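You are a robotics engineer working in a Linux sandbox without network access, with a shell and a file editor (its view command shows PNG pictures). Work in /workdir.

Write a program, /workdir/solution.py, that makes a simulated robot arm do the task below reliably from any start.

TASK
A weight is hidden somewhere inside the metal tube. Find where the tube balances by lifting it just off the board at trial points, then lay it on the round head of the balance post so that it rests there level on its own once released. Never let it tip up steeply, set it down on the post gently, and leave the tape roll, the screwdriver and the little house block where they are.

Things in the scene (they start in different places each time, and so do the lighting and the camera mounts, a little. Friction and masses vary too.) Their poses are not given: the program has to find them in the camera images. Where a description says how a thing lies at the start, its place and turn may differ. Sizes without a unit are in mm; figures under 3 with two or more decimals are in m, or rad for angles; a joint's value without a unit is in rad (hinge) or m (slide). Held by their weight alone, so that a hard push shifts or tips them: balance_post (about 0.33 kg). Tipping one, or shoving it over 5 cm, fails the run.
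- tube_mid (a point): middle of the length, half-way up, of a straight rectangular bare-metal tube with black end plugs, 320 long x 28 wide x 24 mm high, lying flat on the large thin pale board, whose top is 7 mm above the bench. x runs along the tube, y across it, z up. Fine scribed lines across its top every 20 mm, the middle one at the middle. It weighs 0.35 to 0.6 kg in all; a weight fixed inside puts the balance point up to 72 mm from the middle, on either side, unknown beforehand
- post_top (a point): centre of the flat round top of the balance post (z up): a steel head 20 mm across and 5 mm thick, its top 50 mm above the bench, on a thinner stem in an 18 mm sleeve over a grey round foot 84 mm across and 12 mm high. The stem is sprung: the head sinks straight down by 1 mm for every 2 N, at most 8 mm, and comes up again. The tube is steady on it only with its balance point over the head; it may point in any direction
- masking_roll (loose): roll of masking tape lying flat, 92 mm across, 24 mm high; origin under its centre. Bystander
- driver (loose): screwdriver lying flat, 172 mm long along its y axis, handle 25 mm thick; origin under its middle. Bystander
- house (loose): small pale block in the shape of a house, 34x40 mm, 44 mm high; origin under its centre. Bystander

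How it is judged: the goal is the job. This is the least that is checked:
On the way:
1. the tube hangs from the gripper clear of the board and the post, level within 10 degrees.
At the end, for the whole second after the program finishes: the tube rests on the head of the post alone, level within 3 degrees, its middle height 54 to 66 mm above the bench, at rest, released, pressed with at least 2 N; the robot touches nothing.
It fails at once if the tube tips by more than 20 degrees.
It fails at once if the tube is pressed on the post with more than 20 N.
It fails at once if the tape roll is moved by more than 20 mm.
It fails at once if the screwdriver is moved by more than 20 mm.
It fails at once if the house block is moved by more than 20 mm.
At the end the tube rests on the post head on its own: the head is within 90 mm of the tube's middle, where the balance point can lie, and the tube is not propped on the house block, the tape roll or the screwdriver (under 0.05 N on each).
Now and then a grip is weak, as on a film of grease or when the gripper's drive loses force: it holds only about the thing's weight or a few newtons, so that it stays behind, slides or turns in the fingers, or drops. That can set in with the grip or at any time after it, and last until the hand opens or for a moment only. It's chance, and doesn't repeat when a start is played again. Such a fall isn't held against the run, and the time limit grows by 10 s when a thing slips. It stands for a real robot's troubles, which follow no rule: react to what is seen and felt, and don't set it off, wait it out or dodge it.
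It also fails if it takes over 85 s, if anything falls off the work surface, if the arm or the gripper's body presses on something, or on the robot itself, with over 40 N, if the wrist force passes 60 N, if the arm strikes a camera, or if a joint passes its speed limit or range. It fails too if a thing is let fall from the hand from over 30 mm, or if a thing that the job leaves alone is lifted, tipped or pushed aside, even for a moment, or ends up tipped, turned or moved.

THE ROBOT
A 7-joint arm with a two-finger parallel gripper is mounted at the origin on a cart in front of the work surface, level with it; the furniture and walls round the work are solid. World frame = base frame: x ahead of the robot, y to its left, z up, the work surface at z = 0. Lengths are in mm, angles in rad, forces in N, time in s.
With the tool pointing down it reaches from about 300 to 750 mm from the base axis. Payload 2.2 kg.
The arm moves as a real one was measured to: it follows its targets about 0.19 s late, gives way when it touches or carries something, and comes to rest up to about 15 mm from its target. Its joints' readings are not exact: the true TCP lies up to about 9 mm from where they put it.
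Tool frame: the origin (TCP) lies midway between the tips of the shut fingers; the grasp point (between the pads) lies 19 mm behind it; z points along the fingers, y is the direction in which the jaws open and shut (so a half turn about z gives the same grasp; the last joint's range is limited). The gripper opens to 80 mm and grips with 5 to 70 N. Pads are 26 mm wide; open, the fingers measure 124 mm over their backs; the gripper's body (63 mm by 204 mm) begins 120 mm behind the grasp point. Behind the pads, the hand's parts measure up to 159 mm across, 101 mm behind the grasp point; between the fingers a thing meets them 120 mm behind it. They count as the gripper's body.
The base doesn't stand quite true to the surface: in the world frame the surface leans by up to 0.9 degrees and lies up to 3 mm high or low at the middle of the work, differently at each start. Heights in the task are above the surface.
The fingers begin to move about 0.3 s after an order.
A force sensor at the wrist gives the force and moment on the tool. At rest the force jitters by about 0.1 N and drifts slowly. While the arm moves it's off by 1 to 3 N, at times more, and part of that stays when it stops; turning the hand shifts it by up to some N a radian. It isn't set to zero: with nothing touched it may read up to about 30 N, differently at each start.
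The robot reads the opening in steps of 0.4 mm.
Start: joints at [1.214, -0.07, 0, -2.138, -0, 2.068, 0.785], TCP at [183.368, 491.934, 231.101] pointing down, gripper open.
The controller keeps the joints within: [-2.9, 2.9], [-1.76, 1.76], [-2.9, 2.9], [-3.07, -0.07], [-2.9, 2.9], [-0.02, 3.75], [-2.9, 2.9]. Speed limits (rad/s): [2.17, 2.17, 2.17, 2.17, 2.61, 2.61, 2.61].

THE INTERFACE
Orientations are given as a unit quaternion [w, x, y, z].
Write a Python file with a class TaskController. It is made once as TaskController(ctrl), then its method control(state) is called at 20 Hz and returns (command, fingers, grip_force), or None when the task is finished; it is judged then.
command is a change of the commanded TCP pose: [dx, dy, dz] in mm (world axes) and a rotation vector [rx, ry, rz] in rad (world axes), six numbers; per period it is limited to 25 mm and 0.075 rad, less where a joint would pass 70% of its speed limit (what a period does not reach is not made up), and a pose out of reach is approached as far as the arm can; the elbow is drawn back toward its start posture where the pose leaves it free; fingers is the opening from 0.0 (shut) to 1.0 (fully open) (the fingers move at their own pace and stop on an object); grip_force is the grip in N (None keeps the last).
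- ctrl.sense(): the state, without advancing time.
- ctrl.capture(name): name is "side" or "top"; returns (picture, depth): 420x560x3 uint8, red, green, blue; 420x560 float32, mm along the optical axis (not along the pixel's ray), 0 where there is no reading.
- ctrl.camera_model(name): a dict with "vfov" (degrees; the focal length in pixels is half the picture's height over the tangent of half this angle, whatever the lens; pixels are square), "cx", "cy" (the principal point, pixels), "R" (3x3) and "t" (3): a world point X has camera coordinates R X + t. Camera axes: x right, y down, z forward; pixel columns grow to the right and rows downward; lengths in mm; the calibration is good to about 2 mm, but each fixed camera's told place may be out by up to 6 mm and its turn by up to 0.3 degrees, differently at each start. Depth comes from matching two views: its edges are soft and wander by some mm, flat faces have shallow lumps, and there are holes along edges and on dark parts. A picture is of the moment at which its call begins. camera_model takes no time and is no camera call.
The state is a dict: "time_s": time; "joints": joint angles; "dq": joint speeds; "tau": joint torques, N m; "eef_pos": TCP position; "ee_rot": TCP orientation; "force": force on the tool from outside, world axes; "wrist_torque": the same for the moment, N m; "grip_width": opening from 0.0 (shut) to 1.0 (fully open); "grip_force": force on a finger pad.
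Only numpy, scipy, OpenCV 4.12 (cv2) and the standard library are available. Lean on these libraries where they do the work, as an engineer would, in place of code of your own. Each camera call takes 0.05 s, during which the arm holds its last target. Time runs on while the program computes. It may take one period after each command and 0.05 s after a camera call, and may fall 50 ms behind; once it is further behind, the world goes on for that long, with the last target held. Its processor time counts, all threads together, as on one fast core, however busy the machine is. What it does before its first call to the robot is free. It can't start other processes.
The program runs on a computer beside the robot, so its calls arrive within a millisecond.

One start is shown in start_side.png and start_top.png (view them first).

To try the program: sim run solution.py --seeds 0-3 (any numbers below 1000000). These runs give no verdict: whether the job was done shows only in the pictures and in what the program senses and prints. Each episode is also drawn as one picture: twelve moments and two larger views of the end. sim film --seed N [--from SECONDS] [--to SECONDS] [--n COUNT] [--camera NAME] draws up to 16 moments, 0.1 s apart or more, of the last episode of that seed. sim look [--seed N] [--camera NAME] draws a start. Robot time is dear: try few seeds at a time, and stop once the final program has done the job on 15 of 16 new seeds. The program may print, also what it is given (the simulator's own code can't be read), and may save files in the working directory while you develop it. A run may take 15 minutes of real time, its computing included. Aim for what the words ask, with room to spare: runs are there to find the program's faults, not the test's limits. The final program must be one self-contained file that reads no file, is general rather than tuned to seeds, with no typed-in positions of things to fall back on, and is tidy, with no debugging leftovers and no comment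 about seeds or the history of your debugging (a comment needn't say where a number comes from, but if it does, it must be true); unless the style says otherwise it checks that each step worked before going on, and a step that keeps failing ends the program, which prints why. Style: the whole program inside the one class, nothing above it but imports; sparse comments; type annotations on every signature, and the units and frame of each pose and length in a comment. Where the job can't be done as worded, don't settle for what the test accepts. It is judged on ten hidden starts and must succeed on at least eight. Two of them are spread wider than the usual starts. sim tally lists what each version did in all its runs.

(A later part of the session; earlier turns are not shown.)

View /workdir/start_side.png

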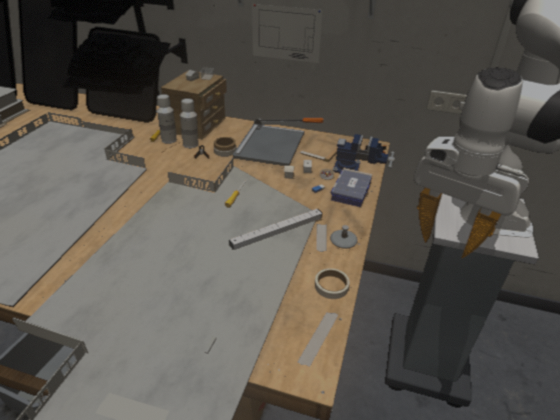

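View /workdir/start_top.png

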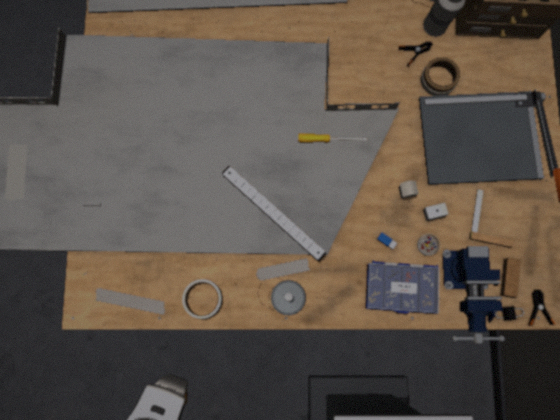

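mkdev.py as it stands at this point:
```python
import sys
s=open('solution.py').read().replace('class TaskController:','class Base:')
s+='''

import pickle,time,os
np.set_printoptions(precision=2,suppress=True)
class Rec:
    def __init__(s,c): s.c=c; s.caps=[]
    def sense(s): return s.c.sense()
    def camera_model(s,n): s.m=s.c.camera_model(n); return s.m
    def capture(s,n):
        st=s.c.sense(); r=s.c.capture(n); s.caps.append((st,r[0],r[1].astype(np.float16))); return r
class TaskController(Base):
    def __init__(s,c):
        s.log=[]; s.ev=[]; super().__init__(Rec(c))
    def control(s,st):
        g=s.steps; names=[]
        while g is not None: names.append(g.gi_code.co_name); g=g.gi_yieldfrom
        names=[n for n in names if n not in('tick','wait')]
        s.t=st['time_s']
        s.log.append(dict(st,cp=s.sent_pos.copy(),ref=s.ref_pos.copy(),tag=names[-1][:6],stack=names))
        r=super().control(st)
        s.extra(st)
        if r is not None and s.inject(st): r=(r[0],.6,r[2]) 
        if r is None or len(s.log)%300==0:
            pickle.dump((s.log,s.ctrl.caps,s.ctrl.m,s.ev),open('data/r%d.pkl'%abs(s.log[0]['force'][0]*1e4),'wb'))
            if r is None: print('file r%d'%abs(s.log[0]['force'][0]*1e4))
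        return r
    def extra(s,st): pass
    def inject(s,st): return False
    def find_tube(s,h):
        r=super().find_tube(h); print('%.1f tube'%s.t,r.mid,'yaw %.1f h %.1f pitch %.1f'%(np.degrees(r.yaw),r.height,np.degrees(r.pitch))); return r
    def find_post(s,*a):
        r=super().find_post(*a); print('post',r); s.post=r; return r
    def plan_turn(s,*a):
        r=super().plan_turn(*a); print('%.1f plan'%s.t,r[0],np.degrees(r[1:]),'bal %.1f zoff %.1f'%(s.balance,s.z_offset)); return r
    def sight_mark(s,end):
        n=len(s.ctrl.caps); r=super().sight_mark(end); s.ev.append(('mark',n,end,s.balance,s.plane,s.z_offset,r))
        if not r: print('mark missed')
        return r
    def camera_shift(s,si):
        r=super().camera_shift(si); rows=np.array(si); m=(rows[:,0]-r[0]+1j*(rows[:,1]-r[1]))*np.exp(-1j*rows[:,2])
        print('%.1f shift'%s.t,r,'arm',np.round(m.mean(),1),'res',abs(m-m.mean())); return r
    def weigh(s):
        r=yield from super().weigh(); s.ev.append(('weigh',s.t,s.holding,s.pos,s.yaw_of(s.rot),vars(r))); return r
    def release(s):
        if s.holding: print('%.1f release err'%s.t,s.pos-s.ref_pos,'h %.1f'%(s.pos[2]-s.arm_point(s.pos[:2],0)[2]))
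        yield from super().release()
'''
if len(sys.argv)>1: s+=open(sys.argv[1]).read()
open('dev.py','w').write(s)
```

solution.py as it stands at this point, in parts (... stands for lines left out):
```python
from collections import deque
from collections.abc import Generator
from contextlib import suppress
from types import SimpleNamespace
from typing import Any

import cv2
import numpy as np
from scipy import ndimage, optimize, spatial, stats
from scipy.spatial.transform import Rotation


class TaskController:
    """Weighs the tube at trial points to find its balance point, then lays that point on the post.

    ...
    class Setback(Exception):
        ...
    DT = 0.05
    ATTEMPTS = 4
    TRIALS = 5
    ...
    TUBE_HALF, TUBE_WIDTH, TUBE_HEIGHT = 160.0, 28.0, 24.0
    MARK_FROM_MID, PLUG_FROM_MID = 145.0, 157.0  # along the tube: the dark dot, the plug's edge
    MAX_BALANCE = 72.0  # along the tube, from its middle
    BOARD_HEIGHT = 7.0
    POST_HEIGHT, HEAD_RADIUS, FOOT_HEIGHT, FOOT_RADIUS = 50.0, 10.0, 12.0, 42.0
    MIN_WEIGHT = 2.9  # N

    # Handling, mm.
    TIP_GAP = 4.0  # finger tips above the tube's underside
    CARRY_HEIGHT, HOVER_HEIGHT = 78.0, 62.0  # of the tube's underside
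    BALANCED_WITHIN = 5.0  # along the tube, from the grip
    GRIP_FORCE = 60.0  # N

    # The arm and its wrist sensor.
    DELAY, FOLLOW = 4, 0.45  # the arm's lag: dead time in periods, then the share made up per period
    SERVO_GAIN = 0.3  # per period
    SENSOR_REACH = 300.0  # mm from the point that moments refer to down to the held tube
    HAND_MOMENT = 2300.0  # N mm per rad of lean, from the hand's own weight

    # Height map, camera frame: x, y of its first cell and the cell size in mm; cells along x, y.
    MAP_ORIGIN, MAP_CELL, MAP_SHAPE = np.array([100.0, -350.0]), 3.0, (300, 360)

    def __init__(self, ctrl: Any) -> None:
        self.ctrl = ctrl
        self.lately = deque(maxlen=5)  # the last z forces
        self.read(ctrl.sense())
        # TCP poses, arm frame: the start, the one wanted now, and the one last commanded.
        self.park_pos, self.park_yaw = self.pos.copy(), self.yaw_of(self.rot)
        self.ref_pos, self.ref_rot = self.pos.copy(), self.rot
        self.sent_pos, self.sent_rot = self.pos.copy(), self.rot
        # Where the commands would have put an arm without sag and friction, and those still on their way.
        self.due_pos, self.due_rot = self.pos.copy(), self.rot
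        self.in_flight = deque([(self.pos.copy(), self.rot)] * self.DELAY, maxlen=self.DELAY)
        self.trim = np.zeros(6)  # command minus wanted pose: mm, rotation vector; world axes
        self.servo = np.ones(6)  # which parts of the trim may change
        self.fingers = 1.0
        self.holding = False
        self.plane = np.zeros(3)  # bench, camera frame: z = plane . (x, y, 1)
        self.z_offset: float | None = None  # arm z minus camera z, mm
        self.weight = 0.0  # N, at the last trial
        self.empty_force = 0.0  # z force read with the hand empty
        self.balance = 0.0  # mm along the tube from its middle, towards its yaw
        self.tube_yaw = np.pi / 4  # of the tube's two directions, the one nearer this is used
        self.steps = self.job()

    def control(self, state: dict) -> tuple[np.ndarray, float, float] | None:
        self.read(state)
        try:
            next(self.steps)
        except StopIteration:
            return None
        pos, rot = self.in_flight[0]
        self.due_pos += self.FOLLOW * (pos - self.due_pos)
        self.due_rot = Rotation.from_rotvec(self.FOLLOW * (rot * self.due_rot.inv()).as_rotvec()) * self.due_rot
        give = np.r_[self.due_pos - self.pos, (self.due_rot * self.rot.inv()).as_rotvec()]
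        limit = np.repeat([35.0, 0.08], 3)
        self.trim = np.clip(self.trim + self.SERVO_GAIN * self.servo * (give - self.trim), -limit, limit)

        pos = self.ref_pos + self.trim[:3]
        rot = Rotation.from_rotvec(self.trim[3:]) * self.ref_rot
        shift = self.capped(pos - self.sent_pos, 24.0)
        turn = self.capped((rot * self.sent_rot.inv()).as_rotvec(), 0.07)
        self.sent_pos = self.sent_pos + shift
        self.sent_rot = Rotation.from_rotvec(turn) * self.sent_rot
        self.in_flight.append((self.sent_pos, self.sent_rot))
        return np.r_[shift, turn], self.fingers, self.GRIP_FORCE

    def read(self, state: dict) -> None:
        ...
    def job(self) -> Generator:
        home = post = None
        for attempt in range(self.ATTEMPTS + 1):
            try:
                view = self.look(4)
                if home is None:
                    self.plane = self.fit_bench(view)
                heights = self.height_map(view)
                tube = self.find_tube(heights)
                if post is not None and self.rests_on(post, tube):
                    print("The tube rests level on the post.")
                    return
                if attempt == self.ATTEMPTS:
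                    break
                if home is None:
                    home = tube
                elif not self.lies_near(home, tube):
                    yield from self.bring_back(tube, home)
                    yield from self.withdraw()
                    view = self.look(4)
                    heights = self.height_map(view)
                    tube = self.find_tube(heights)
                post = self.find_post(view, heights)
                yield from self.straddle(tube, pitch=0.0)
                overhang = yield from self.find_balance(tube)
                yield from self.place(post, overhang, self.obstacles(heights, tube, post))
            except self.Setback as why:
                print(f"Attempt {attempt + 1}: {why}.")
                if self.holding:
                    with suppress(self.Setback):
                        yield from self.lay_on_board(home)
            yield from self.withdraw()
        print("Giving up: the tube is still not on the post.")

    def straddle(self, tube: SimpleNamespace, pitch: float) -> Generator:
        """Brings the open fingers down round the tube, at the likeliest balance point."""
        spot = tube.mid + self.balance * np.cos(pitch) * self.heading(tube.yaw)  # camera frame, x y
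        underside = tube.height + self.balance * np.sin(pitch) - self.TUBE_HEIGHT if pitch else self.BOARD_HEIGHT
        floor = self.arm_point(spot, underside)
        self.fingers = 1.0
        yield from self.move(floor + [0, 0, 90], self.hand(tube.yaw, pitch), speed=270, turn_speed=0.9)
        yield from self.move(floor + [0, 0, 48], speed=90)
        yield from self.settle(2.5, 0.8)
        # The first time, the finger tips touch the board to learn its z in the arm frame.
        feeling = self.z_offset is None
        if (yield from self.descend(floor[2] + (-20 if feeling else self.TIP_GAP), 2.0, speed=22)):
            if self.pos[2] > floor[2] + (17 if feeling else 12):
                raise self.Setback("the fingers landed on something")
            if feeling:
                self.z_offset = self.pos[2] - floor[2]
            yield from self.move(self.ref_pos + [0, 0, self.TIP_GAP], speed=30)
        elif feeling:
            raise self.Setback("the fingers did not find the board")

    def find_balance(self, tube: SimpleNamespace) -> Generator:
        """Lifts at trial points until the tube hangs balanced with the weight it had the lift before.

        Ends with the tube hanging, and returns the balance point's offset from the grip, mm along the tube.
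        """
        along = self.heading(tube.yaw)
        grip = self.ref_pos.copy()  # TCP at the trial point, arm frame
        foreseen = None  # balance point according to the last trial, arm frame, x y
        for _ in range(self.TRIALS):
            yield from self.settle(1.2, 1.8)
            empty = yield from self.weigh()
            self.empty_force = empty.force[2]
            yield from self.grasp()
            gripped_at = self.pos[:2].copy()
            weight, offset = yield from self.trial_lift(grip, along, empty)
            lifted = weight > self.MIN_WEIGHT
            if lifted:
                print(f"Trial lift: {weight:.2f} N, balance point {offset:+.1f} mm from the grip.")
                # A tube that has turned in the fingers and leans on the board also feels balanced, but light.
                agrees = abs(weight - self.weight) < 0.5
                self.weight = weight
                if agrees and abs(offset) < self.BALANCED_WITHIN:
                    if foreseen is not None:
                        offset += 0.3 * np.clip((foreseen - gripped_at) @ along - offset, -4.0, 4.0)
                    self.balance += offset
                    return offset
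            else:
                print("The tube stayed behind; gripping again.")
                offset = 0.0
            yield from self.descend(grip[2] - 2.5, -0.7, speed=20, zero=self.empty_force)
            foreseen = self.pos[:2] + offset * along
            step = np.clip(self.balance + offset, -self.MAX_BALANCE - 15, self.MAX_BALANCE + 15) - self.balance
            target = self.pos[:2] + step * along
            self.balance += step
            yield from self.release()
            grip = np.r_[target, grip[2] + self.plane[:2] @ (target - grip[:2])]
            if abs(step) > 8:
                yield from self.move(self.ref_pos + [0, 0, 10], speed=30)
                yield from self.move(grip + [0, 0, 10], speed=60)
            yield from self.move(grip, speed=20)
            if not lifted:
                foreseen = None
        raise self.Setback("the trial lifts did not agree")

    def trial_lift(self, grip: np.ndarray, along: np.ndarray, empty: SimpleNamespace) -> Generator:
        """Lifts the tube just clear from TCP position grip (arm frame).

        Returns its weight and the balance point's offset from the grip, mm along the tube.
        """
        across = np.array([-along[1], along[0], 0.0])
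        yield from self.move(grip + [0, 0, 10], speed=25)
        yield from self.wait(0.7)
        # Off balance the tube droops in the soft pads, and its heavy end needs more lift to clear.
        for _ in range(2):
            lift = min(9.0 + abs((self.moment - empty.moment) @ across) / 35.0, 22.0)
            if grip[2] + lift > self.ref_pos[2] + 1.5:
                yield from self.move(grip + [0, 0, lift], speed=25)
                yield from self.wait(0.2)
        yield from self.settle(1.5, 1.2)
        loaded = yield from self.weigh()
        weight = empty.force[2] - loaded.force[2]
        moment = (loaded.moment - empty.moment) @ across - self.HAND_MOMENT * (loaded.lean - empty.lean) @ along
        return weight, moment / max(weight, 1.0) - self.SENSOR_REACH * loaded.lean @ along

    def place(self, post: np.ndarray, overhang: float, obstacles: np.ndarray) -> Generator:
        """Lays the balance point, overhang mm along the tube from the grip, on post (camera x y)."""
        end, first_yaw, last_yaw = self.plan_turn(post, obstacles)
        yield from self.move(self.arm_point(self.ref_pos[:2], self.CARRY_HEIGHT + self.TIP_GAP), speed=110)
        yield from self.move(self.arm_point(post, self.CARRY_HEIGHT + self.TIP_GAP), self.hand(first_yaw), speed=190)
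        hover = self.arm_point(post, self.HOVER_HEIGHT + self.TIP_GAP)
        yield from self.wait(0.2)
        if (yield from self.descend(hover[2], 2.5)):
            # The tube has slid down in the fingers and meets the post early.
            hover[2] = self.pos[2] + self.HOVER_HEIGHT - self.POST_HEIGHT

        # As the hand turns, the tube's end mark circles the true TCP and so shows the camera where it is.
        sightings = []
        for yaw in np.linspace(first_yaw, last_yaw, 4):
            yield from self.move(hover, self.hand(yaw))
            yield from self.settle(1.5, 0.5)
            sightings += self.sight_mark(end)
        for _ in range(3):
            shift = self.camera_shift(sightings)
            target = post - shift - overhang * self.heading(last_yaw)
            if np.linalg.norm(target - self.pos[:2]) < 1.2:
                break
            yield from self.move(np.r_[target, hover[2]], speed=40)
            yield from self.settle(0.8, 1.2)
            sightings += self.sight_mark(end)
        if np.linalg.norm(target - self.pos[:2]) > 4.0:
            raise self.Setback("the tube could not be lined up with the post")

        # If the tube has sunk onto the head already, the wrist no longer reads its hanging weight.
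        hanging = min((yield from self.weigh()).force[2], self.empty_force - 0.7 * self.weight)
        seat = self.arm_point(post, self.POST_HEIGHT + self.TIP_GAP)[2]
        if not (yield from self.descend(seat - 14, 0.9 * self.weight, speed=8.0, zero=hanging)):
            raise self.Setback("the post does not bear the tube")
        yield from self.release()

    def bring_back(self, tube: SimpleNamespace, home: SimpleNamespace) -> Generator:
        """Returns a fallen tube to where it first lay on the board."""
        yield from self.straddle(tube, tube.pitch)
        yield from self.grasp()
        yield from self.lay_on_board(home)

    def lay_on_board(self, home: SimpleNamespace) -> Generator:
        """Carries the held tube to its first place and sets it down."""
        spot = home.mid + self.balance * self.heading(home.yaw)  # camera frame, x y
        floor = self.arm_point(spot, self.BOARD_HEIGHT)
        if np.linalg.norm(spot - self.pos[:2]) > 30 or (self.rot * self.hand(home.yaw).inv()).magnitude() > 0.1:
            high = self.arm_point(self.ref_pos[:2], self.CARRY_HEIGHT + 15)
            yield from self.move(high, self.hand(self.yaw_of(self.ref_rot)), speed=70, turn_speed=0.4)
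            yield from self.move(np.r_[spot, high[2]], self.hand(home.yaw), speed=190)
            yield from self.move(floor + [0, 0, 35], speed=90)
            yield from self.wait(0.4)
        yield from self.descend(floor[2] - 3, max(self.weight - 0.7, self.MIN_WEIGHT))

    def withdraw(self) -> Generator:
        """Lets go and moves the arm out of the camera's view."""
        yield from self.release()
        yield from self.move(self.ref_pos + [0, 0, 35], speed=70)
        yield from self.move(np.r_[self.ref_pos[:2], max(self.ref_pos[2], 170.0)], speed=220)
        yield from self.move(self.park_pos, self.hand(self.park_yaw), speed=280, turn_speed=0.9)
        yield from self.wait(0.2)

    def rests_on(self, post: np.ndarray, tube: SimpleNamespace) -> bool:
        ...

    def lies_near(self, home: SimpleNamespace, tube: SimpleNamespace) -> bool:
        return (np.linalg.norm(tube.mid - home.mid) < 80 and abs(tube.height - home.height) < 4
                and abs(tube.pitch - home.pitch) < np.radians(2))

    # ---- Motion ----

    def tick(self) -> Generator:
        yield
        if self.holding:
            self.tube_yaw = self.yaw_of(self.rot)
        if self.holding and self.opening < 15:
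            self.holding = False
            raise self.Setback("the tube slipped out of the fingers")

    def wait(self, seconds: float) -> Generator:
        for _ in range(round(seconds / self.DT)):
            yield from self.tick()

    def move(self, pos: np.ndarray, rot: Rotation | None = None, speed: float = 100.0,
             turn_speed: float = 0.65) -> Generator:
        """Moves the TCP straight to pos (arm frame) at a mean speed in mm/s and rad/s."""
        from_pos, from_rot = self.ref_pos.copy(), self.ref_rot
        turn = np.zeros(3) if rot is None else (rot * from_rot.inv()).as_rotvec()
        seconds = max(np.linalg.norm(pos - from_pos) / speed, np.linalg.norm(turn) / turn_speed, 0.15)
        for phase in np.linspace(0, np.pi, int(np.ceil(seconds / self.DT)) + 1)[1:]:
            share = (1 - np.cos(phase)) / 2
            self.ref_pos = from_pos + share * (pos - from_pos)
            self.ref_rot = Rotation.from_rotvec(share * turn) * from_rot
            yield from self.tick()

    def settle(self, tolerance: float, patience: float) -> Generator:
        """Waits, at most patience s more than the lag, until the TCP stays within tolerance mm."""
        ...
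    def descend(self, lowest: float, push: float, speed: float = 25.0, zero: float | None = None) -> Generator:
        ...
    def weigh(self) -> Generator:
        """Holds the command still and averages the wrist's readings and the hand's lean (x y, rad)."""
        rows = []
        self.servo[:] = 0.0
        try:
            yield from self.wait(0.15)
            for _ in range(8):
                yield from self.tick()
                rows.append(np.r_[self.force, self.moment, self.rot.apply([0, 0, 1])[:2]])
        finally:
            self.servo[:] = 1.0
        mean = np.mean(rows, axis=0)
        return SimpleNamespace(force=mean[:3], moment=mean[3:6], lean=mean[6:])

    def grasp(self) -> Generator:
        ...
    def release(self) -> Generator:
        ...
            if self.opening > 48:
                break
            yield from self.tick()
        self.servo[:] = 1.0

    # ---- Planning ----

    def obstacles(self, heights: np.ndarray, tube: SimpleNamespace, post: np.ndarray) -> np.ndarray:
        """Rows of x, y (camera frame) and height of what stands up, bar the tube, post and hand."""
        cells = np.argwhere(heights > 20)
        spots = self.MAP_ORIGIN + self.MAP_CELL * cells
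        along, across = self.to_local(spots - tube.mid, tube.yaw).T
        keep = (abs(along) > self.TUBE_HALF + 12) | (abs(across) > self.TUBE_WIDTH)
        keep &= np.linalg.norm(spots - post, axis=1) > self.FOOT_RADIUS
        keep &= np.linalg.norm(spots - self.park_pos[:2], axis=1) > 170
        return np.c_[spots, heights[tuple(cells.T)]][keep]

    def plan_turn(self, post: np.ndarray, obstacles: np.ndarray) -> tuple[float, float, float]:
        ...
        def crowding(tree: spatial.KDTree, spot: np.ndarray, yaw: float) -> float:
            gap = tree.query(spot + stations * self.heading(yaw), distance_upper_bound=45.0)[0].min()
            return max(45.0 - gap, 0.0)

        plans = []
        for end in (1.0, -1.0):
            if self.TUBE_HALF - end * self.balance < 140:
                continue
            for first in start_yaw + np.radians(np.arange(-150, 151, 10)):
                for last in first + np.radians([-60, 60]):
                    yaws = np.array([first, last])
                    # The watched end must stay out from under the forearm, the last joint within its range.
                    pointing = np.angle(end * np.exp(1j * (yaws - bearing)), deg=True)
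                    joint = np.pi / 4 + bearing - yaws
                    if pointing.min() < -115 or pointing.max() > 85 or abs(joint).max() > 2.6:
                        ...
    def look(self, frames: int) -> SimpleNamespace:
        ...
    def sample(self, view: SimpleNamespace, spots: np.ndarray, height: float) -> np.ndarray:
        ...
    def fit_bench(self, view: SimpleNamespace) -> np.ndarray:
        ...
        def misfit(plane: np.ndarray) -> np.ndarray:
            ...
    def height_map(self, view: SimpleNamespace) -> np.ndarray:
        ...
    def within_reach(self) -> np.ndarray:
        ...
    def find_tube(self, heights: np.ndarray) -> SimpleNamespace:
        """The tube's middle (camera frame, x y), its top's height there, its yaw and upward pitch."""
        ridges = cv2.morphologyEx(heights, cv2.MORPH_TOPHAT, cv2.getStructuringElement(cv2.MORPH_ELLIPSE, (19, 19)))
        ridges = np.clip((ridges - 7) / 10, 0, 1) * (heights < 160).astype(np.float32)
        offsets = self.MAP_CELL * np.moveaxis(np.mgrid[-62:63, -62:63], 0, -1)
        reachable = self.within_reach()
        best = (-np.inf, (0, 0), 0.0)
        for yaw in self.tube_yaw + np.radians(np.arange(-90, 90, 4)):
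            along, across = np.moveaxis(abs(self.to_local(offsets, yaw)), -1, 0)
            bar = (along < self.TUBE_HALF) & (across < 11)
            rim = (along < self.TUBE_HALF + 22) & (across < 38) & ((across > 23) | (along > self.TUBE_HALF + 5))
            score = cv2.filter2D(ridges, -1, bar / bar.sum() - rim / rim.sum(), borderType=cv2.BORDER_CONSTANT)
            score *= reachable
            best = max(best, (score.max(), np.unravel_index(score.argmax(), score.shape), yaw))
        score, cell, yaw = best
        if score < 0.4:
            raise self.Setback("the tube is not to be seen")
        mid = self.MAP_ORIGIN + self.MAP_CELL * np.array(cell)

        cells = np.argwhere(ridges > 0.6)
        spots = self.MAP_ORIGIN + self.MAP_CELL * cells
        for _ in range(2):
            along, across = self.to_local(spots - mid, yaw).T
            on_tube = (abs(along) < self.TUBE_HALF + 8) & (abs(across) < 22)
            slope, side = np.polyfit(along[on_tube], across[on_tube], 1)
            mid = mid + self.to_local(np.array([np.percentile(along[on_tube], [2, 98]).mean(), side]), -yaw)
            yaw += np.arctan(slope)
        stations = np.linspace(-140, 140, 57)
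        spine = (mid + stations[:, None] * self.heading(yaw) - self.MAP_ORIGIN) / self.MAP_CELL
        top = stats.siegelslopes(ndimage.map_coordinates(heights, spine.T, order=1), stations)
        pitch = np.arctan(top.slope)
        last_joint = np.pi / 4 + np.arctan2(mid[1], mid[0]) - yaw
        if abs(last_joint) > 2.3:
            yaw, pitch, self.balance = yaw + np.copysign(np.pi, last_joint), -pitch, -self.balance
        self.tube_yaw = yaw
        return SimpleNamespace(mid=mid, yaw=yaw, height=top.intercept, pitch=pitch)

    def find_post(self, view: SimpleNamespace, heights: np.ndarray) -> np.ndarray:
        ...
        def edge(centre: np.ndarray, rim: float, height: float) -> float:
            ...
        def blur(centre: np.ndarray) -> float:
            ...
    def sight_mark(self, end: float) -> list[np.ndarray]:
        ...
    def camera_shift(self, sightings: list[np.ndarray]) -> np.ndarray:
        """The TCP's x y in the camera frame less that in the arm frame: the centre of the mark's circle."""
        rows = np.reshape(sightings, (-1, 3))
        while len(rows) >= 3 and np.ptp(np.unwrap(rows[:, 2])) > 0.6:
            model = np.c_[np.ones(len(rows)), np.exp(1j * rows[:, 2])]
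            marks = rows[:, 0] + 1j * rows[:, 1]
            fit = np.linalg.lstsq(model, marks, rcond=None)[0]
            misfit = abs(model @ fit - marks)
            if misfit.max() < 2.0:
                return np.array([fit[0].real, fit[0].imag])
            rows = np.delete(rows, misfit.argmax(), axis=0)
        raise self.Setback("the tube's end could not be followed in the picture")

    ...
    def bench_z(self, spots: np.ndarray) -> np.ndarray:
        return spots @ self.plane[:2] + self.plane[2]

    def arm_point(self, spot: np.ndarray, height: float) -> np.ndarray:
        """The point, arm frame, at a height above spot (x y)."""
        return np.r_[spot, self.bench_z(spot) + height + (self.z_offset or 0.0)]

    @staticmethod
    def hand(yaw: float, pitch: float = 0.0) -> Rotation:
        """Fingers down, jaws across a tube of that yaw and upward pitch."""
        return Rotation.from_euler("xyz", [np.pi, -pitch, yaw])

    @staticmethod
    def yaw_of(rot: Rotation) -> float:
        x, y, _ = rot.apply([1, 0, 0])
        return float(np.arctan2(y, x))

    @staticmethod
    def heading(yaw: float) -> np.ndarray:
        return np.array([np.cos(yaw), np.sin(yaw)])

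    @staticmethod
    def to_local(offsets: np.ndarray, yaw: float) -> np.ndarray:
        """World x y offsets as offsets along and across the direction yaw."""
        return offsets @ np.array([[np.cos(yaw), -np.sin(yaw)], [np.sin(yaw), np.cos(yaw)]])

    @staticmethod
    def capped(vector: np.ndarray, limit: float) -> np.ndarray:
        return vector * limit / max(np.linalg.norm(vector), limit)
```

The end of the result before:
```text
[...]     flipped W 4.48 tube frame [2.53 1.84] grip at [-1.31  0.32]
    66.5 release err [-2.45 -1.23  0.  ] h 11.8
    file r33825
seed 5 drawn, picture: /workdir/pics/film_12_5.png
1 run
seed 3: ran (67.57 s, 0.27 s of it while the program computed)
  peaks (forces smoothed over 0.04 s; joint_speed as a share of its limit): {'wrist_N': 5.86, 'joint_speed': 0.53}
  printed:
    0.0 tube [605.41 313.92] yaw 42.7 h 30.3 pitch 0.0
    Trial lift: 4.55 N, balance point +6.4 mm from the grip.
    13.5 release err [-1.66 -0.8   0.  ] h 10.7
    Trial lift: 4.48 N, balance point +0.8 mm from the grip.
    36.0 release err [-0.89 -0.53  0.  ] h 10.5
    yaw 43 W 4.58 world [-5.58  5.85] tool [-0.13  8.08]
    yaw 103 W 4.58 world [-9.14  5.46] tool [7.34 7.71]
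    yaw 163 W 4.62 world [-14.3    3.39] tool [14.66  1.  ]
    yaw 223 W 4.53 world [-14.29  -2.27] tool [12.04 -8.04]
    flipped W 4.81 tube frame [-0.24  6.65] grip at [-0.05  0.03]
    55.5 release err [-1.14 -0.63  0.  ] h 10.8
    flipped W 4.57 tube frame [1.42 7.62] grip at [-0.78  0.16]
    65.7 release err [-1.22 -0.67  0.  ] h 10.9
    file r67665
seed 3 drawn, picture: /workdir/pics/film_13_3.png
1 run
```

```bash
cd /workdir; cat > st2.py <<'E'
import pickle,glob,numpy as np,sys,os
np.set_printoptions(precision=1,suppress=True,linewidth=200)
for fn in ('data/r33825.pkl','data/r67665.pkl'):
    log,caps,m,ev=pickle.load(open(fn,'rb'));W=[e for e in ev if e[0]=='weigh']
    for e in W:
        r=e[5];v=np.array([r['moment'][1],-r['moment'][0]])-2300*r['lean'];print('%.0f'%e[1],e[2],'%.0f'%np.degrees(e[4]),v,r['force'],np.degrees(r['lean']))
    for sl in (slice(4,8),slice(8,12)):
        y=np.array([e[4] for e in W[sl]]);z=[]
        for e in W[sl]:
            r=e[5];v=np.array([r['moment'][1],-r['moment'][0]])-(2300+1350*e[2])*r['lean'];z.append(v[0]+1j*v[1])
        A=np.c_[np.ones(4),np.exp(1j*y)];x=np.linalg.lstsq(A,z,rcond=None)[0];print(x,A@x-z)
E
python3 st2.py
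```

```text
9 False 41 [-358.2 1070.8] [  4.2 -17.1  -3.4] [0.3 0.2]
12 True 41 [-328.1 1110.6] [  4.2 -17.   -7.7] [-0. -0.]
18 False 41 [-350.5 1075.5] [  4.2 -17.2  -3.3] [0. 0.]
20 True 41 [-369.  1073.8] [  4.3 -17.   -7.7] [-0.1 -0. ]
23 True 41 [-366.7 1081.5] [  4.1 -17.1  -7.7] [ 0. -0.]
26 True 102 [-322.9 1050.6] [  2.9 -17.6  -7.7] [-0. -0.]
28 True 161 [-262.  1070.3] [  2.6 -19.   -7.8] [ 0.1 -0.5]
31 True -139 [-260.3 1128. ] [  3.8 -19.8  -7.8] [ 0.  -0.6]
41 False 41 [-346.2 1077.3] [  4.1 -17.2  -3.2] [-0.  0.]
44 False 102 [-289.4 1032.3] [  2.7 -17.5  -3.3] [ 0.1 -0.6]
46 False 162 [-220.8 1078.9] [  2.4 -19.   -3.2] [ 0.3 -0.8]
49 False -139 [-217.2 1162.2] [  3.6 -19.9  -3.3] [ 0.1 -0.6]
52 False -139 [-220.  1150.5] [  3.6 -19.8  -3.3] [-0.  0.]
55 True -139 [-225.9 1163. ] [  3.7 -19.9  -7.9] [0. 0.]
61 False -139 [-223.8 1147.5] [  3.6 -19.8  -3.1] [-0.2 -0.1]
65 True -139 [-219.8 1161. ] [  3.6 -19.8  -7.6] [ 0. -0.]
[-315.9+1112.4j  -59.4  +14.j ] [-2.7+2.2j  4.3-0.2j -0.2-1.j  -1.5-1.1j]
[-285.9+1116.7j  -77.2  +14.3j] [-7.1-0.7j  4.9+5.9j  3.6-0.2j -1.4-5.j ]
9 False 43 [-55.5   2.6] [ 6.8 -0.6  0. ] [0.4 0.2]
12 True 43 [-58.1  44.5] [ 6.9 -0.4 -4.5] [-0.1 -0. ]
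16 False 43 [-55.1   1.5] [ 7.1 -0.5  0.2] [0. 0.]
20 True 43 [-80.8  28.2] [ 7.  -0.5 -4.3] [-0.2 -0.1]
22 True 43 [-81.   28.8] [ 7.  -0.4 -4.3] [ 0. -0.]
25 True 103 [-157.5   77.4] [ 6.4  0.2 -4.2] [-0.1  0. ]
27 True 163 [-244.9   33.7] [ 5.8 -0.1 -4.3] [ 0.  -0.4]
30 True -137 [-251.5  -68.6] [ 5.6 -0.8 -4.2] [ 0.1 -0.8]
39 False 43 [-55.6   2.1] [ 6.9 -0.4  0.3] [-0.  0.]
42 False 103 [-113.9   51.4] [ 6.4 -0.   0.4] [ 0.2 -0.5]
45 False 163 [-179.7   26.8] [ 5.7 -0.1  0.3] [ 0.2 -0.9]
48 False -137 [-189.   -39.2] [ 5.5 -0.9  0.3] [ 0.2 -0.8]
51 False -137 [-185.   -47.1] [ 5.6 -1.   0.4] [-0.  0.]
54 True -137 [-206.5  -24.1] [ 5.7 -0.8 -4.4] [0. 0.]
60 False -137 [-185.8  -50.1] [ 5.6 -0.9  0.4] [-0.1 -0. ]
64 True -137 [-206.1  -21. ] [ 5.6 -0.7 -4.2] [-0.1 -0. ]
[-167.5-12.4j   88.6-30.2j] [-0.8-3.3j -2.2+4.4j  2.2+0.j   0.8-1.1j]
[-124.6-18.4j   64.3-28.4j] [-2.4+2.3j  2.6-0.7j  1.8+0.8j -2. -2.3j]
```

```bash
cd /workdir; cat > ed.py <<'E'
s=open('solution.py').read()
def rep(a,b):
    global s
    assert s.count(a)==1,(s.count(a),a); s=s.replace(a,b)
def between(a,b,new):
    global s
    i=s.index(a);j=s.index(b,i);s=s[:i]+new+s[j:]
def save(): open('solution.py','w').write(s)
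E
python3 - <<'E'
exec(open('ed.py').read())
rep("BALANCED_WITHIN = 5.0","BALANCED_WITHIN = 7.0")
rep("HAND_MOMENT = 2300.0","HAND_MOMENT = 2200.0")
rep("    GRIP_FORCE = 60.0  # N\n","    GRIP_FORCE = 60.0  # N\n    SWEEP = np.radians(80)  # turn of the tube over the post\n")
rep("np.radians([-60, 60])","np.array([-self.SWEEP, self.SWEEP])")
rep("        self.balance = 0.0","        self.hand_bias = 0j  # the part of the empty hand's moment that turns with it, N mm\n        self.balance = 0.0")
rep("""                    home = tube
""","""                    home = tube
                    yield from self.weigh_empty_hand(tube)
""")
rep("    def straddle(",'''    def weigh_empty_hand(self, tube: SimpleNamespace) -> Generator:
        """Turns the empty hand above the tube to learn how the moment reading turns with it."""
        above = self.arm_point(tube.mid, self.BOARD_HEIGHT + 90)
        readings = []
        for turn in np.copysign(np.radians([120, 60, 0]), self.last_joint(tube.mid, tube.yaw)):
            yield from self.move(above, self.hand(tube.yaw + turn), speed=270, turn_speed=1.0)
            yield from self.settle(2.0, 0.6)
            readings.append((yield from self.weigh()))
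        _, self.hand_bias, _ = self.fit_circle([r.yaw for r in readings], [self.tipping(r, 0.0) for r in readings])

    def straddle(''')
rep("yield from self.settle(2.5, 0.8)","yield from self.settle(3.0, 0.5)")
rep("yield from self.settle(1.2, 1.8)","yield from self.settle(2.2, 1.8)")
rep("self.trial_lift(grip, along, empty)","self.trial_lift(grip, empty)")
rep("grip: np.ndarray, along: np.ndarray, empty","grip: np.ndarray, empty")
rep("        across = np.array([-along[1], along[0], 0.0])\n","        across = np.r_[self.heading(empty.yaw + np.pi / 2), 0.0]\n")
between("        moment = (loaded.moment - empty.moment) @ across","    def place",'''        moment = (self.tipping(loaded, weight) - self.tipping(empty, 0.0)) * np.exp(-1j * loaded.yaw)
        return weight, moment.real / max(weight, 1.0)

''')
# the first trial only steers the second, so no blending is needed
rep("        foreseen = None  # balance point according to the last trial, arm frame, x y\n","")
rep("            gripped_at = self.pos[:2].copy()\n","            self.balance += (self.pos[:2] - grip[:2]) @ along\n")
between("                    if foreseen is not None:","                    self.balance += offset","")
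rep("            foreseen = self.pos[:2] + offset * along\n","")
rep("            if not lifted:\n                foreseen = None\n","")
rep("            lifted = weight > self.MIN_WEIGHT\n            if lifted:","            if weight > self.MIN_WEIGHT:")
between("        sightings = []\n","        for _ in range(3):",'''        sightings, readings = [], []
        for yaw in np.linspace(first_yaw, last_yaw, 4):
            yield from self.move(hover, self.hand(yaw))
            yield from self.settle(2.0, 0.4)
            readings.append((yield from self.weigh()))
            sightings += self.sight_mark(end)
        overhang = self.true_overhang(readings, overhang)
''')
rep("    def bring_back(",'''    def true_overhang(self, readings: list[SimpleNamespace], rough: float) -> float:
        """The balance point's offset from the grip, mm along the tube, from weighings at several yaws.

        A lean of the hand that the joints don't show biases the rough offset by some mm.
        That bias keeps its direction as the hand turns, whereas the true offset turns with it.
        """
        free = [r for r in readings if abs(self.empty_force - r.force[2] - self.weight) < 0.25 * self.weight]
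        if len(free) >= 3:
            _, arm, _ = self.fit_circle([r.yaw for r in free], [self.tipping(r, self.weight) for r in free])
            offset = (arm - self.hand_bias) / self.weight
            if abs(offset - rough) < 16:
                return offset.real
        print("The tube did not hang freely over the post; going by the trial lift.")
        return rough

    def tipping(self, reading: SimpleNamespace, load: float) -> complex:
        """Weight times offset (world x + iy, N mm), less what the hand's known lean adds with load N in it."""
        lean = complex(*reading.lean)
        return complex(reading.moment[1], -reading.moment[0]) - (self.HAND_MOMENT + self.SENSOR_REACH * load) * lean

    def bring_back(''')
rep("lean=mean[6:])","lean=mean[6:], yaw=self.yaw_of(self.rot))")
rep("""                    joint = np.pi / 4 + bearing - yaws
""","")
rep("abs(joint).max()","abs(self.last_joint(post, yaws)).max()")
rep("""        last_joint = np.pi / 4 + np.arctan2(mid[1], mid[0]) - yaw
        if abs(last_joint) > 2.3:
            yaw, pitch, self.balance = yaw + np.copysign(np.pi, last_joint),""","""        joint = self.last_joint(mid, yaw)
        if abs(joint) > 2.3:
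            yaw, pitch, self.balance = yaw + np.copysign(np.pi, joint),""")
between("            model = np.c_[np.ones(len(rows))","            rows = np.delete",'''            centre, _, misfit = self.fit_circle(rows[:, 2], rows[:, 0] + 1j * rows[:, 1])
            if misfit.max() < 2.0:
                return np.array([centre.real, centre.imag])
''')
rep("    @staticmethod\n    def yaw_of",'''    @staticmethod
    def last_joint(spot: np.ndarray, yaw: float | np.ndarray) -> float | np.ndarray:
        """The last joint's angle with the hand pointing down over spot (x y)."""
        return np.pi / 4 + np.arctan2(spot[1], spot[0]) - yaw

    @staticmethod
    def fit_circle(yaws: ArrayLike, values: ArrayLike) -> tuple[complex, complex, np.ndarray]:
        """Fits values (x + iy) = centre + arm * exp(i yaw); returns centre, arm and each value's misfit."""
        model = np.c_[np.ones(len(yaws)), np.exp(1j * np.asarray(yaws))]
        centre, arm = np.linalg.lstsq(model, values, rcond=None)[0]
        return centre, arm, abs(model @ [centre, arm] - values)

    @staticmethod
    def yaw_of''')
rep("from scipy import nd","from numpy.typing import ArrayLike\nfrom scipy import nd")
save()
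s=open('mkdev.py').read()
s=s.replace("    def weigh(s):","""    def true_overhang(s,rd,rough):
        r=super().true_overhang(rd,rough); _,a,m=s.fit_circle([x.yaw for x in rd],[s.tipping(x,s.weight) for x in rd])
        print('overhang rough %.1f'%rough,'true',np.round((a-s.hand_bias)/s.weight,1),'res',m,'W',np.array([s.empty_force-x.force[2] for x in rd])); return r+s.dx
    dx=0
    def weigh(s):""")
open('mkdev.py','w').write(s)
E
python3 mkdev.py; sim run dev.py --seeds 7-12
```

```text
seed 7: ran (50.82 s, 0.52 s of it while the program computed)
  peaks (forces smoothed over 0.04 s; joint_speed as a share of its limit): {'wrist_N': 5.01, 'joint_speed': 0.71}
  printed:
    0.0 tube [638.22 318.67] yaw 46.7 h 30.4 pitch 0.8
    post [444.2  343.05]
    Trial lift: 3.72 N, balance point -54.0 mm from the grip.
    21.3 release err [-1.07 -0.33  0.  ] h 10.6
    Trial lift: 4.12 N, balance point +3.4 mm from the grip.
    30.1 plan 1.0 [ 46.69 -33.31] bal -52.3 zoff -0.4
    overhang rough 3.4 true (6.7+1.3j) res [0.78 1.75 2.24 1.14] W [4.   3.88 4.07 4.  ]
    39.9 shift [-3.57  0.58] arm (197+7.2j) res [0.14 0.1  0.21 0.18]
    41.5 shift [-3.63  0.55] arm (197+7.2j) res [0.17 0.11 0.25 0.11 0.1 ]
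    45.3 release err [-2.63  0.27  0.  ] h 52.5
    49.1 tube [489.17 318.73] yaw -33.2 h 69.1 pitch 1.3
    The tube rests level on the post.
    file r40091
seed 8: stopped at 95.01 s: out of time (95.01 s, 0.57 s of it while the program computed)
  peaks (forces smoothed over 0.04 s; joint_speed as a share of its limit): {'wrist_N': 5.93, 'joint_speed': 0.71}
  printed:
    0.0 tube [641.47 279.19] yaw 58.1 h 31.1 pitch 0.7
    post [443.67 201.09]
    Trial lift: 4.51 N, balance point +22.7 mm from the grip.
    20.3 release err [-12.66  -0.01   0.  ] h 12.0
    Trial lift: 4.70 N, balance point +7.0 mm from the grip.
    29.9 release err [-12.91  -1.     0.  ] h 10.8
    Trial lift: 4.38 N, balance point +6.8 mm from the grip.
    37.4 plan 1.0 [ 58.11 -21.89] bal 19.2 zoff 6.0
    overhang rough 6.8 true (4.5+1j) res [2.67 2.91 2.   2.34] W [4.4  4.35 4.27 4.31]
    47.5 shift [-4.93  0.04] arm (134.2+2.6j) res [0.06 0.16 0.15 0.06]
    49.2 shift [-4.91  0.04] arm (134.2+2.6j) res [0.06 0.16 0.17 0.03 0.04]
    50.8 shift [-5.04  0.03] arm (134.3+2.6j) res [0.09 0.17 0.09 0.17 0.17 0.33]
    Attempt 1: the tube could not be lined up with the post.
    58.1 release err [-17.09  -0.97   0.  ] h 10.9
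    61.8 tube [623.74 287.86] yaw 53.8 h 32.4 pitch 0.0
    post [443.6  201.06]
    The tube stayed behind; gripping again.
    74.8 release err [-11.28  -0.33   0.  ] h 22.8
    Trial lift: 4.45 N, balance point +13.6 mm from the grip.
    84.0 release err [-11.84  -0.43   0.  ] h 11.7
    Trial lift: 4.40 N, balance point +9.6 mm from the grip.
    93.4 release err [-12.48  -1.87   0.  ] h 11.7
seed 9: stopped at 95.01 s: out of time (95.01 s, 0.57 s of it while the program computed)
  peaks (forces smoothed over 0.04 s; joint_speed as a share of its limit): {'wrist_N': 7.19, 'joint_speed': 0.71}
  printed:
    0.0 tube [615.41 305.09] yaw 55.0 h 29.8 pitch 0.2
    post [433.38 175.53]
    Trial lift: 4.96 N, balance point -59.4 mm from the grip.
    21.0 release err [-8.95 -0.73  0.  ] h 11.9
    Trial lift: 5.53 N, balance point +8.5 mm from the grip.
    31.6 release err [-9.39 -0.67  0.  ] h 10.9
    Trial lift: 5.24 N, balance point +6.4 mm from the grip.
    39.6 plan 1.0 [ 55. -25.] bal -56.8 zoff 6.6
    overhang rough 6.4 true (3.7-0.4j) res [0.88 1.72 1.76 0.9 ] W [5.1  4.99 5.17 5.16]
    49.4 shift [2.76 4.54] arm (205.4-0.3j) res [0.11 0.2  0.26 0.15]
    51.1 shift [2.96 4.68] arm (205.2-0.3j) res [0.16 0.24 0.17 0.35 0.35]
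    52.7 shift [3.04 4.74] arm (205.1-0.3j) res [0.19 0.25 0.15 0.44 0.25 0.25]
    Attempt 1: the tube could not be lined up with the post.
    60.0 release err [-13.86  -0.44   0.  ] h 11.0
    63.6 tube [611.21 311.49] yaw 50.1 h 29.6 pitch 0.1
    post [433.25 175.53]
    Trial lift: 5.29 N, balance point +1.3 mm from the grip.
    75.9 plan 1.0 [ 60.15 -19.85] bal -61.9 zoff 6.6
    overhang rough 1.3 true (-0.5-0j) res [0.93 1.87 1.6  0.72] W [5.12 5.02 5.19 5.23]
    85.7 shift [2.58 4.39] arm (200.9+0.1j) res [0.13 0.13 0.25 0.18]
    87.3 shift [2.72 4.44] arm (200.8+0.1j) res [0.13 0.15 0.19 0.29 0.22]
    89.0 shift [2.78 4.46] arm (200.7+0.1j) res [0.14 0.16 0.18 0.35 0.16 0.16]
    Attempt 2: the tube could not be lined up with the post.
seed 10: stopped at 85.00 s: out of time (85.0 s, 0.53 s of it while the program computed)
  peaks (forces smoothed over 0.04 s; joint_speed as a share of its limit): {'wrist_N': 6.6, 'joint_speed': 0.71}
  printed:
    0.0 tube [605.62 322.67] yaw 50.5 h 32.3 pitch -0.8
    post [452.38 198.14]
    Trial lift: 4.84 N, balance point +51.2 mm from the grip.
    21.0 release err [-6.22  0.2   0.  ] h 13.0
    Trial lift: 5.08 N, balance point +1.2 mm from the grip.
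    29.6 plan -1.0 [ 90.47 170.47] bal 49.1 zoff 3.2
    overhang rough 1.2 true (2.7-0.1j) res [2.1  3.1  0.28 0.99] W [4.88 4.93 5.02 5.09]
    39.9 shift [-4.27  4.  ] arm (-192.3-4.2j) res [0.19 0.22 0.11 0.15]
    41.6 shift [-4.43  4.08] arm (-192.4-4.4j) res [0.18 0.21 0.16 0.24 0.26]
    43.3 shift [-4.5  4.1] arm (-192.5-4.4j) res [0.18 0.21 0.2  0.3  0.19 0.17]
    Attempt 1: the tube could not be lined up with the post.
    51.7 release err [-8.   -0.03  0.  ] h 11.3
    55.2 tube [591.88 328.89] yaw 48.2 h 33.2 pitch -1.5
    post [452.26 198.07]
    Trial lift: 4.95 N, balance point +5.6 mm from the grip.
    67.5 plan -1.0 [ 98.16 178.16] bal 50.8 zoff 3.2
    overhang rough 5.6 true (6.2+1.1j) res [1.05 3.5  5.02 2.4 ] W [4.76 5.01 4.9  5.  ]
    77.8 shift [-4.5   4.16] arm (-188.7-2.2j) res [0.02 0.12 0.27 0.14]
    79.6 shift [-4.55  4.17] arm (-188.8-2.2j) res [0.03 0.11 0.29 0.1  0.07]
    81.3 shift [-4.57  4.18] arm (-188.8-2.3j) res [0.04 0.11 0.3  0.08 0.05 0.05]
    Attempt 2: the tube could not be lined up with the post.
seed 11: ran (53.37 s, 0.52 s of it while the program computed)
  peaks (forces smoothed over 0.04 s; joint_speed as a share of its limit): {'wrist_N': 5.08, 'joint_speed': 0.7}
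  printed:
    0.0 tube [612.98 303.95] yaw 43.6 h 29.4 pitch -0.2
    post [391.7 177.3]
    Trial lift: 3.95 N, balance point -46.1 mm from the grip.
    20.4 release err [-4.04 -1.7   0.  ] h 15.3
    Trial lift: 3.74 N, balance point +0.4 mm from the grip.
    29.1 plan 1.0 [ 53.58 -26.42] bal -48.2 zoff 12.0
    overhang rough 0.4 true (0.5+0.6j) res [2.27 1.56 3.33 2.8 ] W [3.6  3.86 3.86 3.66]
    39.1 shift [-11.29   0.05] arm (199.2+2.8j) res [0.16 0.33 0.24 0.08]
    40.9 shift [-11.24   0.31] arm (199.1+2.6j) res [0.14 0.31 0.39 0.19 0.38]
    42.6 shift [-11.21   0.28] arm (199+2.6j) res [0.15 0.32 0.37 0.16 0.41 0.11]
    48.0 release err [-3.22  0.18  0.  ] h 50.6
    51.6 tube [449.19 140.49] yaw -28.2 h 71.8 pitch -0.4
    The tube rests level on the post.
    file r112268
seed 12: stopped at 85.00 s: out of time (85.0 s, 0.57 s of it while the program computed)
  peaks (forces smoothed over 0.04 s; joint_speed as a share of its limit): {'wrist_N': 7.14, 'joint_speed': 0.7}
  printed:
    0.0 tube [643.57 277.86] yaw 47.3 h 29.2 pitch 0.8
    post [440.1  241.59]
    Trial lift: 5.14 N, balance point +27.0 mm from the grip.
    20.5 release err [-6.17  0.05  0.  ] h 12.1
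    Trial lift: 4.93 N, balance point +5.6 mm from the grip.
    28.7 plan -1.0 [ 97.31 177.31] bal 28.1 zoff 12.4
    overhang rough 5.6 true (6-3.3j) res [2.1  2.5  3.12 2.36] W [4.83 4.97 4.94 4.85]
    39.1 shift [-4.28  5.21] arm (-175.5-3.9j) res [0.15 0.3  0.18 0.05]
    40.9 shift [-4.42  5.32] arm (-175.6-4j) res [0.17 0.31 0.13 0.23 0.27]
    42.5 shift [-4.37  5.28] arm (-175.6-3.9j) res [0.16 0.3  0.14 0.16 0.33 0.17]
    Attempt 1: the tube could not be lined up with the post.
    51.0 release err [-9.41  0.02  0.  ] h 10.8
    54.7 tube [629.48 284.63] yaw 45.8 h 29.3 pitch 0.1
    post [440.02 241.52]
    Trial lift: 4.91 N, balance point +7.6 mm from the grip.
    68.8 release err [-6.51  0.38  0.  ] h 10.9
    Trial lift: 4.93 N, balance point +3.8 mm from the grip.
    76.1 plan -1.0 [ 95.75 175.75] bal 31.4 zoff 12.4
seed 7 drawn, picture: /workdir/pics/film_19_7.png
seed 8 drawn, picture: /workdir/pics/film_19_8.png
seed 9 drawn, picture: /workdir/pics/film_19_9.png
seed 10 drawn, picture: /workdir/pics/film_19_10.png
seed 11 drawn, picture: /workdir/pics/film_19_11.png
seed 12 drawn, picture: /workdir/pics/film_19_12.png
6 run
```

```bash
cd /workdir; python3 - <<'E'
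exec(open('ed.py').read())
between("        limit = np.repeat([35.0","\n        pos = self.ref_pos + self.trim","        self.trim += self.SERVO_GAIN * self.servo * (give - self.trim)\n")
between("    def move(","        for phase in",'''    def move(self, pos: np.ndarray, rot: Rotation | None = None, speed: float = 100.0,
             turn_speed: float = 0.85) -> Generator:
        """Moves the TCP straight to pos (arm frame) at mean speeds in mm/s and rad/s."""
        from_pos, from_rot = self.ref_pos.copy(), self.ref_rot
        turn = np.zeros(3) if rot is None else (rot * from_rot.inv()).as_rotvec()
        spin = self.last_joint(pos, turn[2]) - self.last_joint(from_pos, 0.0)
        seconds = max(np.linalg.norm(pos - from_pos) / speed, np.linalg.norm(turn) / turn_speed,
                      abs(spin) / self.SPIN_SPEED, 0.15)
''')
rep("    SERVO_GAIN = 0.3  # per period\n","    SERVO_GAIN = 0.3  # per period\n    SPIN_SPEED = 1.0  # rad/s, mean speed of the last joint\n    REACH = 765.0  # mm from the base axis\n    MAX_PUSH = 18.0  # N\n")
rep(", speed=270, turn_speed=1.0)",", speed=250)")
rep(", speed=270, turn_speed=0.9)",", speed=250)")
rep("speed=280, turn_speed=0.9","speed=270")
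rep("self.hand(first_yaw), speed=190)","self.hand(first_yaw),\n                             speed=190, turn_speed=0.65)")
rep("self.move(hover, self.hand(yaw))","self.move(hover, self.hand(yaw), turn_speed=0.65)")
rep("self.hand(home.yaw), speed=190)","self.hand(home.yaw), speed=190, turn_speed=0.65)")
rep("np.radians([120, 60, 0])","np.radians([100, 50, 0])")
# grip station
s=s.replace("self.balance","self.station")
rep("self.station = 0.0  # mm along the tube from its middle, towards its yaw","self.station = 0.0  # where to grip: mm along the tube from its middle, towards its yaw")
between("            if weight > self.MIN_WEIGHT:","            yield from self.release()\n            grip =",'''            step = 0.0  # to the next trial point, mm along the tube
            if weight > self.MIN_WEIGHT:
                print(f"Trial lift: {weight:.2f} N, balance point {offset:+.1f} mm from the grip.")
                step = self.reachable_station(tube, self.station + offset) - self.station
                # A tube that has turned in the fingers and leans on the board also feels balanced, but light.
                agrees = abs(weight - self.weight) < 0.5
                self.weight = weight
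                if agrees and abs(step) < self.BALANCED_WITHIN:
                    return offset
            else:
                print("The tube stayed behind; gripping again.")
            yield from self.descend(grip[2] - 2.5, -0.7, speed=20, zero=self.empty_force)
            target = self.pos[:2] + step * along
            self.station += step
''')
rep("    def obstacles(",'''    def reachable_station(self, tube: SimpleNamespace, wanted: float) -> float:
        """The grip nearest to wanted (mm along the tube from its middle) that the arm can reach."""
        stations = np.arange(-self.MAX_BALANCE - 20, self.MAX_BALANCE + 20, 0.5)
        beyond = np.linalg.norm(tube.mid + stations[:, None] * self.heading(tube.yaw), axis=1) - self.REACH
        return stations[np.argmin(abs(stations - wanted) + 100 * np.maximum(beyond, 0))]

    def obstacles(''')
rep("        spot = tube.mid + self.station * np.cos","        self.station = self.reachable_station(tube, self.station)\n        spot = tube.mid + self.station * np.cos")
between("    def tick(","    def wait(",'''    def tick(self) -> Generator:
        """Lets one period pass, watching the grip and the wrist force."""
        yield
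        if self.holding:
            self.tube_yaw = self.yaw_of(self.rot)
            if self.opening < 15:
                self.holding = False
                raise self.Setback("the tube slipped out of the fingers")
        if np.linalg.norm(self.force - self.start_force) > self.MAX_PUSH:
            self.ref_pos, self.ref_rot = self.pos + [0, 0, 10], self.rot
            self.trim -= np.r_[self.sent_pos - self.pos, 0, 0, 0]
            raise self.Setback("the hand ran into something")

''')
save()
E
python3 pl.py data/$(ls -S data | grep ^r | head -1) a.png; python3 - <<'E'
import pickle,glob,os,numpy as np
for fn in sorted(glob.glob('/workdir/data/r*'),key=os.path.getmtime):
    log=pickle.load(open(fn,'rb'))[0]
    w=np.array([l['grip_width']*80 for l in log]);g=np.array([l['grip_force'] for l in log]);t=np.array([l['time_s'] for l in log])
    k=[i for i in range(3,len(w)-3) if w[i-3:i+3].max()<27 and (g[i]<55 or w[i]<24.8)]
    print(fn,log[-1]['time_s'],[(round(t[i],2),log[i]['tag'],round(w[i],1),round(g[i])) for i in k[:6]],len(k))
E
```

```text
/workdir/data/r22023.pkl 36.3917 [(np.float64(15.59), 'move', np.float64(25.1), 46), (np.float64(15.64), 'move', np.float64(25.1), 43), (np.float64(15.69), 'move', np.float64(25.1), 42), (np.float64(15.74), 'move', np.float64(24.8), 42), (np.float64(15.79), 'move', np.float64(24.1), 60), (np.float64(15.84), 'move', np.float64(24.1), 60)] 350
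/workdir/data/r74036.pkl 37.0 [(np.float64(19.5), 'weigh', np.float64(24.8), 49), (np.float64(19.55), 'weigh', np.float64(25.1), 42), (np.float64(19.6), 'weigh', np.float64(24.4), 60), (np.float64(19.65), 'weigh', np.float64(24.4), 60), (np.float64(19.7), 'weigh', np.float64(24.4), 60), (np.float64(19.75), 'weigh', np.float64(24.4), 60)] 287
/workdir/data/r5518.pkl 35.7 [] 0
/workdir/data/r76109.pkl 38.1667 [] 0
/workdir/data/r167509.pkl 38.3667 [] 0
/workdir/data/r33825.pkl 67.1333 [] 0
/workdir/data/r67665.pkl 66.2667 [(np.float64(54.87), 'descen', np.float64(25.1), 41), (np.float64(54.92), 'descen', np.float64(25.1), 37), (np.float64(54.97), 'descen', np.float64(25.1), 37), (np.float64(55.02), 'descen', np.float64(25.1), 37), (np.float64(55.07), 'descen', np.float64(25.1), 37), (np.float64(55.12), 'descen', np.float64(25.1), 37)] 127
/workdir/data/r40091.pkl 49.0667 [] 0
/workdir/data/r47512.pkl 76.8833 [(np.float64(64.58), 'move', np.float64(24.4), 60), (np.float64(64.63), 'move', np.float64(24.4), 60), (np.float64(64.68), 'move', np.float64(24.4), 60), (np.float64(64.73), 'move', np.float64(24.4), 60), (np.float64(64.78), 'move', np.float64(24.4), 60), (np.float64(64.83), 'move', np.float64(24.4), 60)] 238
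/workdir/data/r2501.pkl 91.6167 [(np.float64(71.22), 'move', np.float64(24.8), 51), (np.float64(71.27), 'move', np.float64(25.1), 36), (np.float64(71.32), 'move', np.float64(25.5), 35), (np.float64(71.37), 'move', np.float64(25.5), 35), (np.float64(71.42), 'move', np.float64(25.5), 35), (np.float64(71.47), 'move', np.float64(25.5), 35)] 223
/workdir/data/r75191.pkl 92.3167 [(np.float64(74.07), 'settle', np.float64(24.8), 43), (np.float64(74.12), 'settle', np.float64(23.7), 60), (np.float64(74.17), 'settle', np.float64(23.7), 60), (np.float64(74.22), 'settle', np.float64(23.7), 60), (np.float64(74.27), 'settle', np.float64(23.7), 60), (np.float64(74.32), 'settle', np.float64(23.7), 60)] 349
/workdir/data/r112268.pkl 51.6083 [(np.float64(17.51), 'settle', np.float64(24.8), 41), (np.float64(17.56), 'settle', np.float64(24.1), 60), (np.float64(17.61), 'settle', np.float64(24.1), 60), (np.float64(17.66), 'settle', np.float64(24.1), 60), (np.float64(17.71), 'settle', np.float64(24.1), 60), (np.float64(17.76), 'settle', np.float64(24.1), 60)] 495
/workdir/data/r56963.pkl 76.6167 [] 0
```

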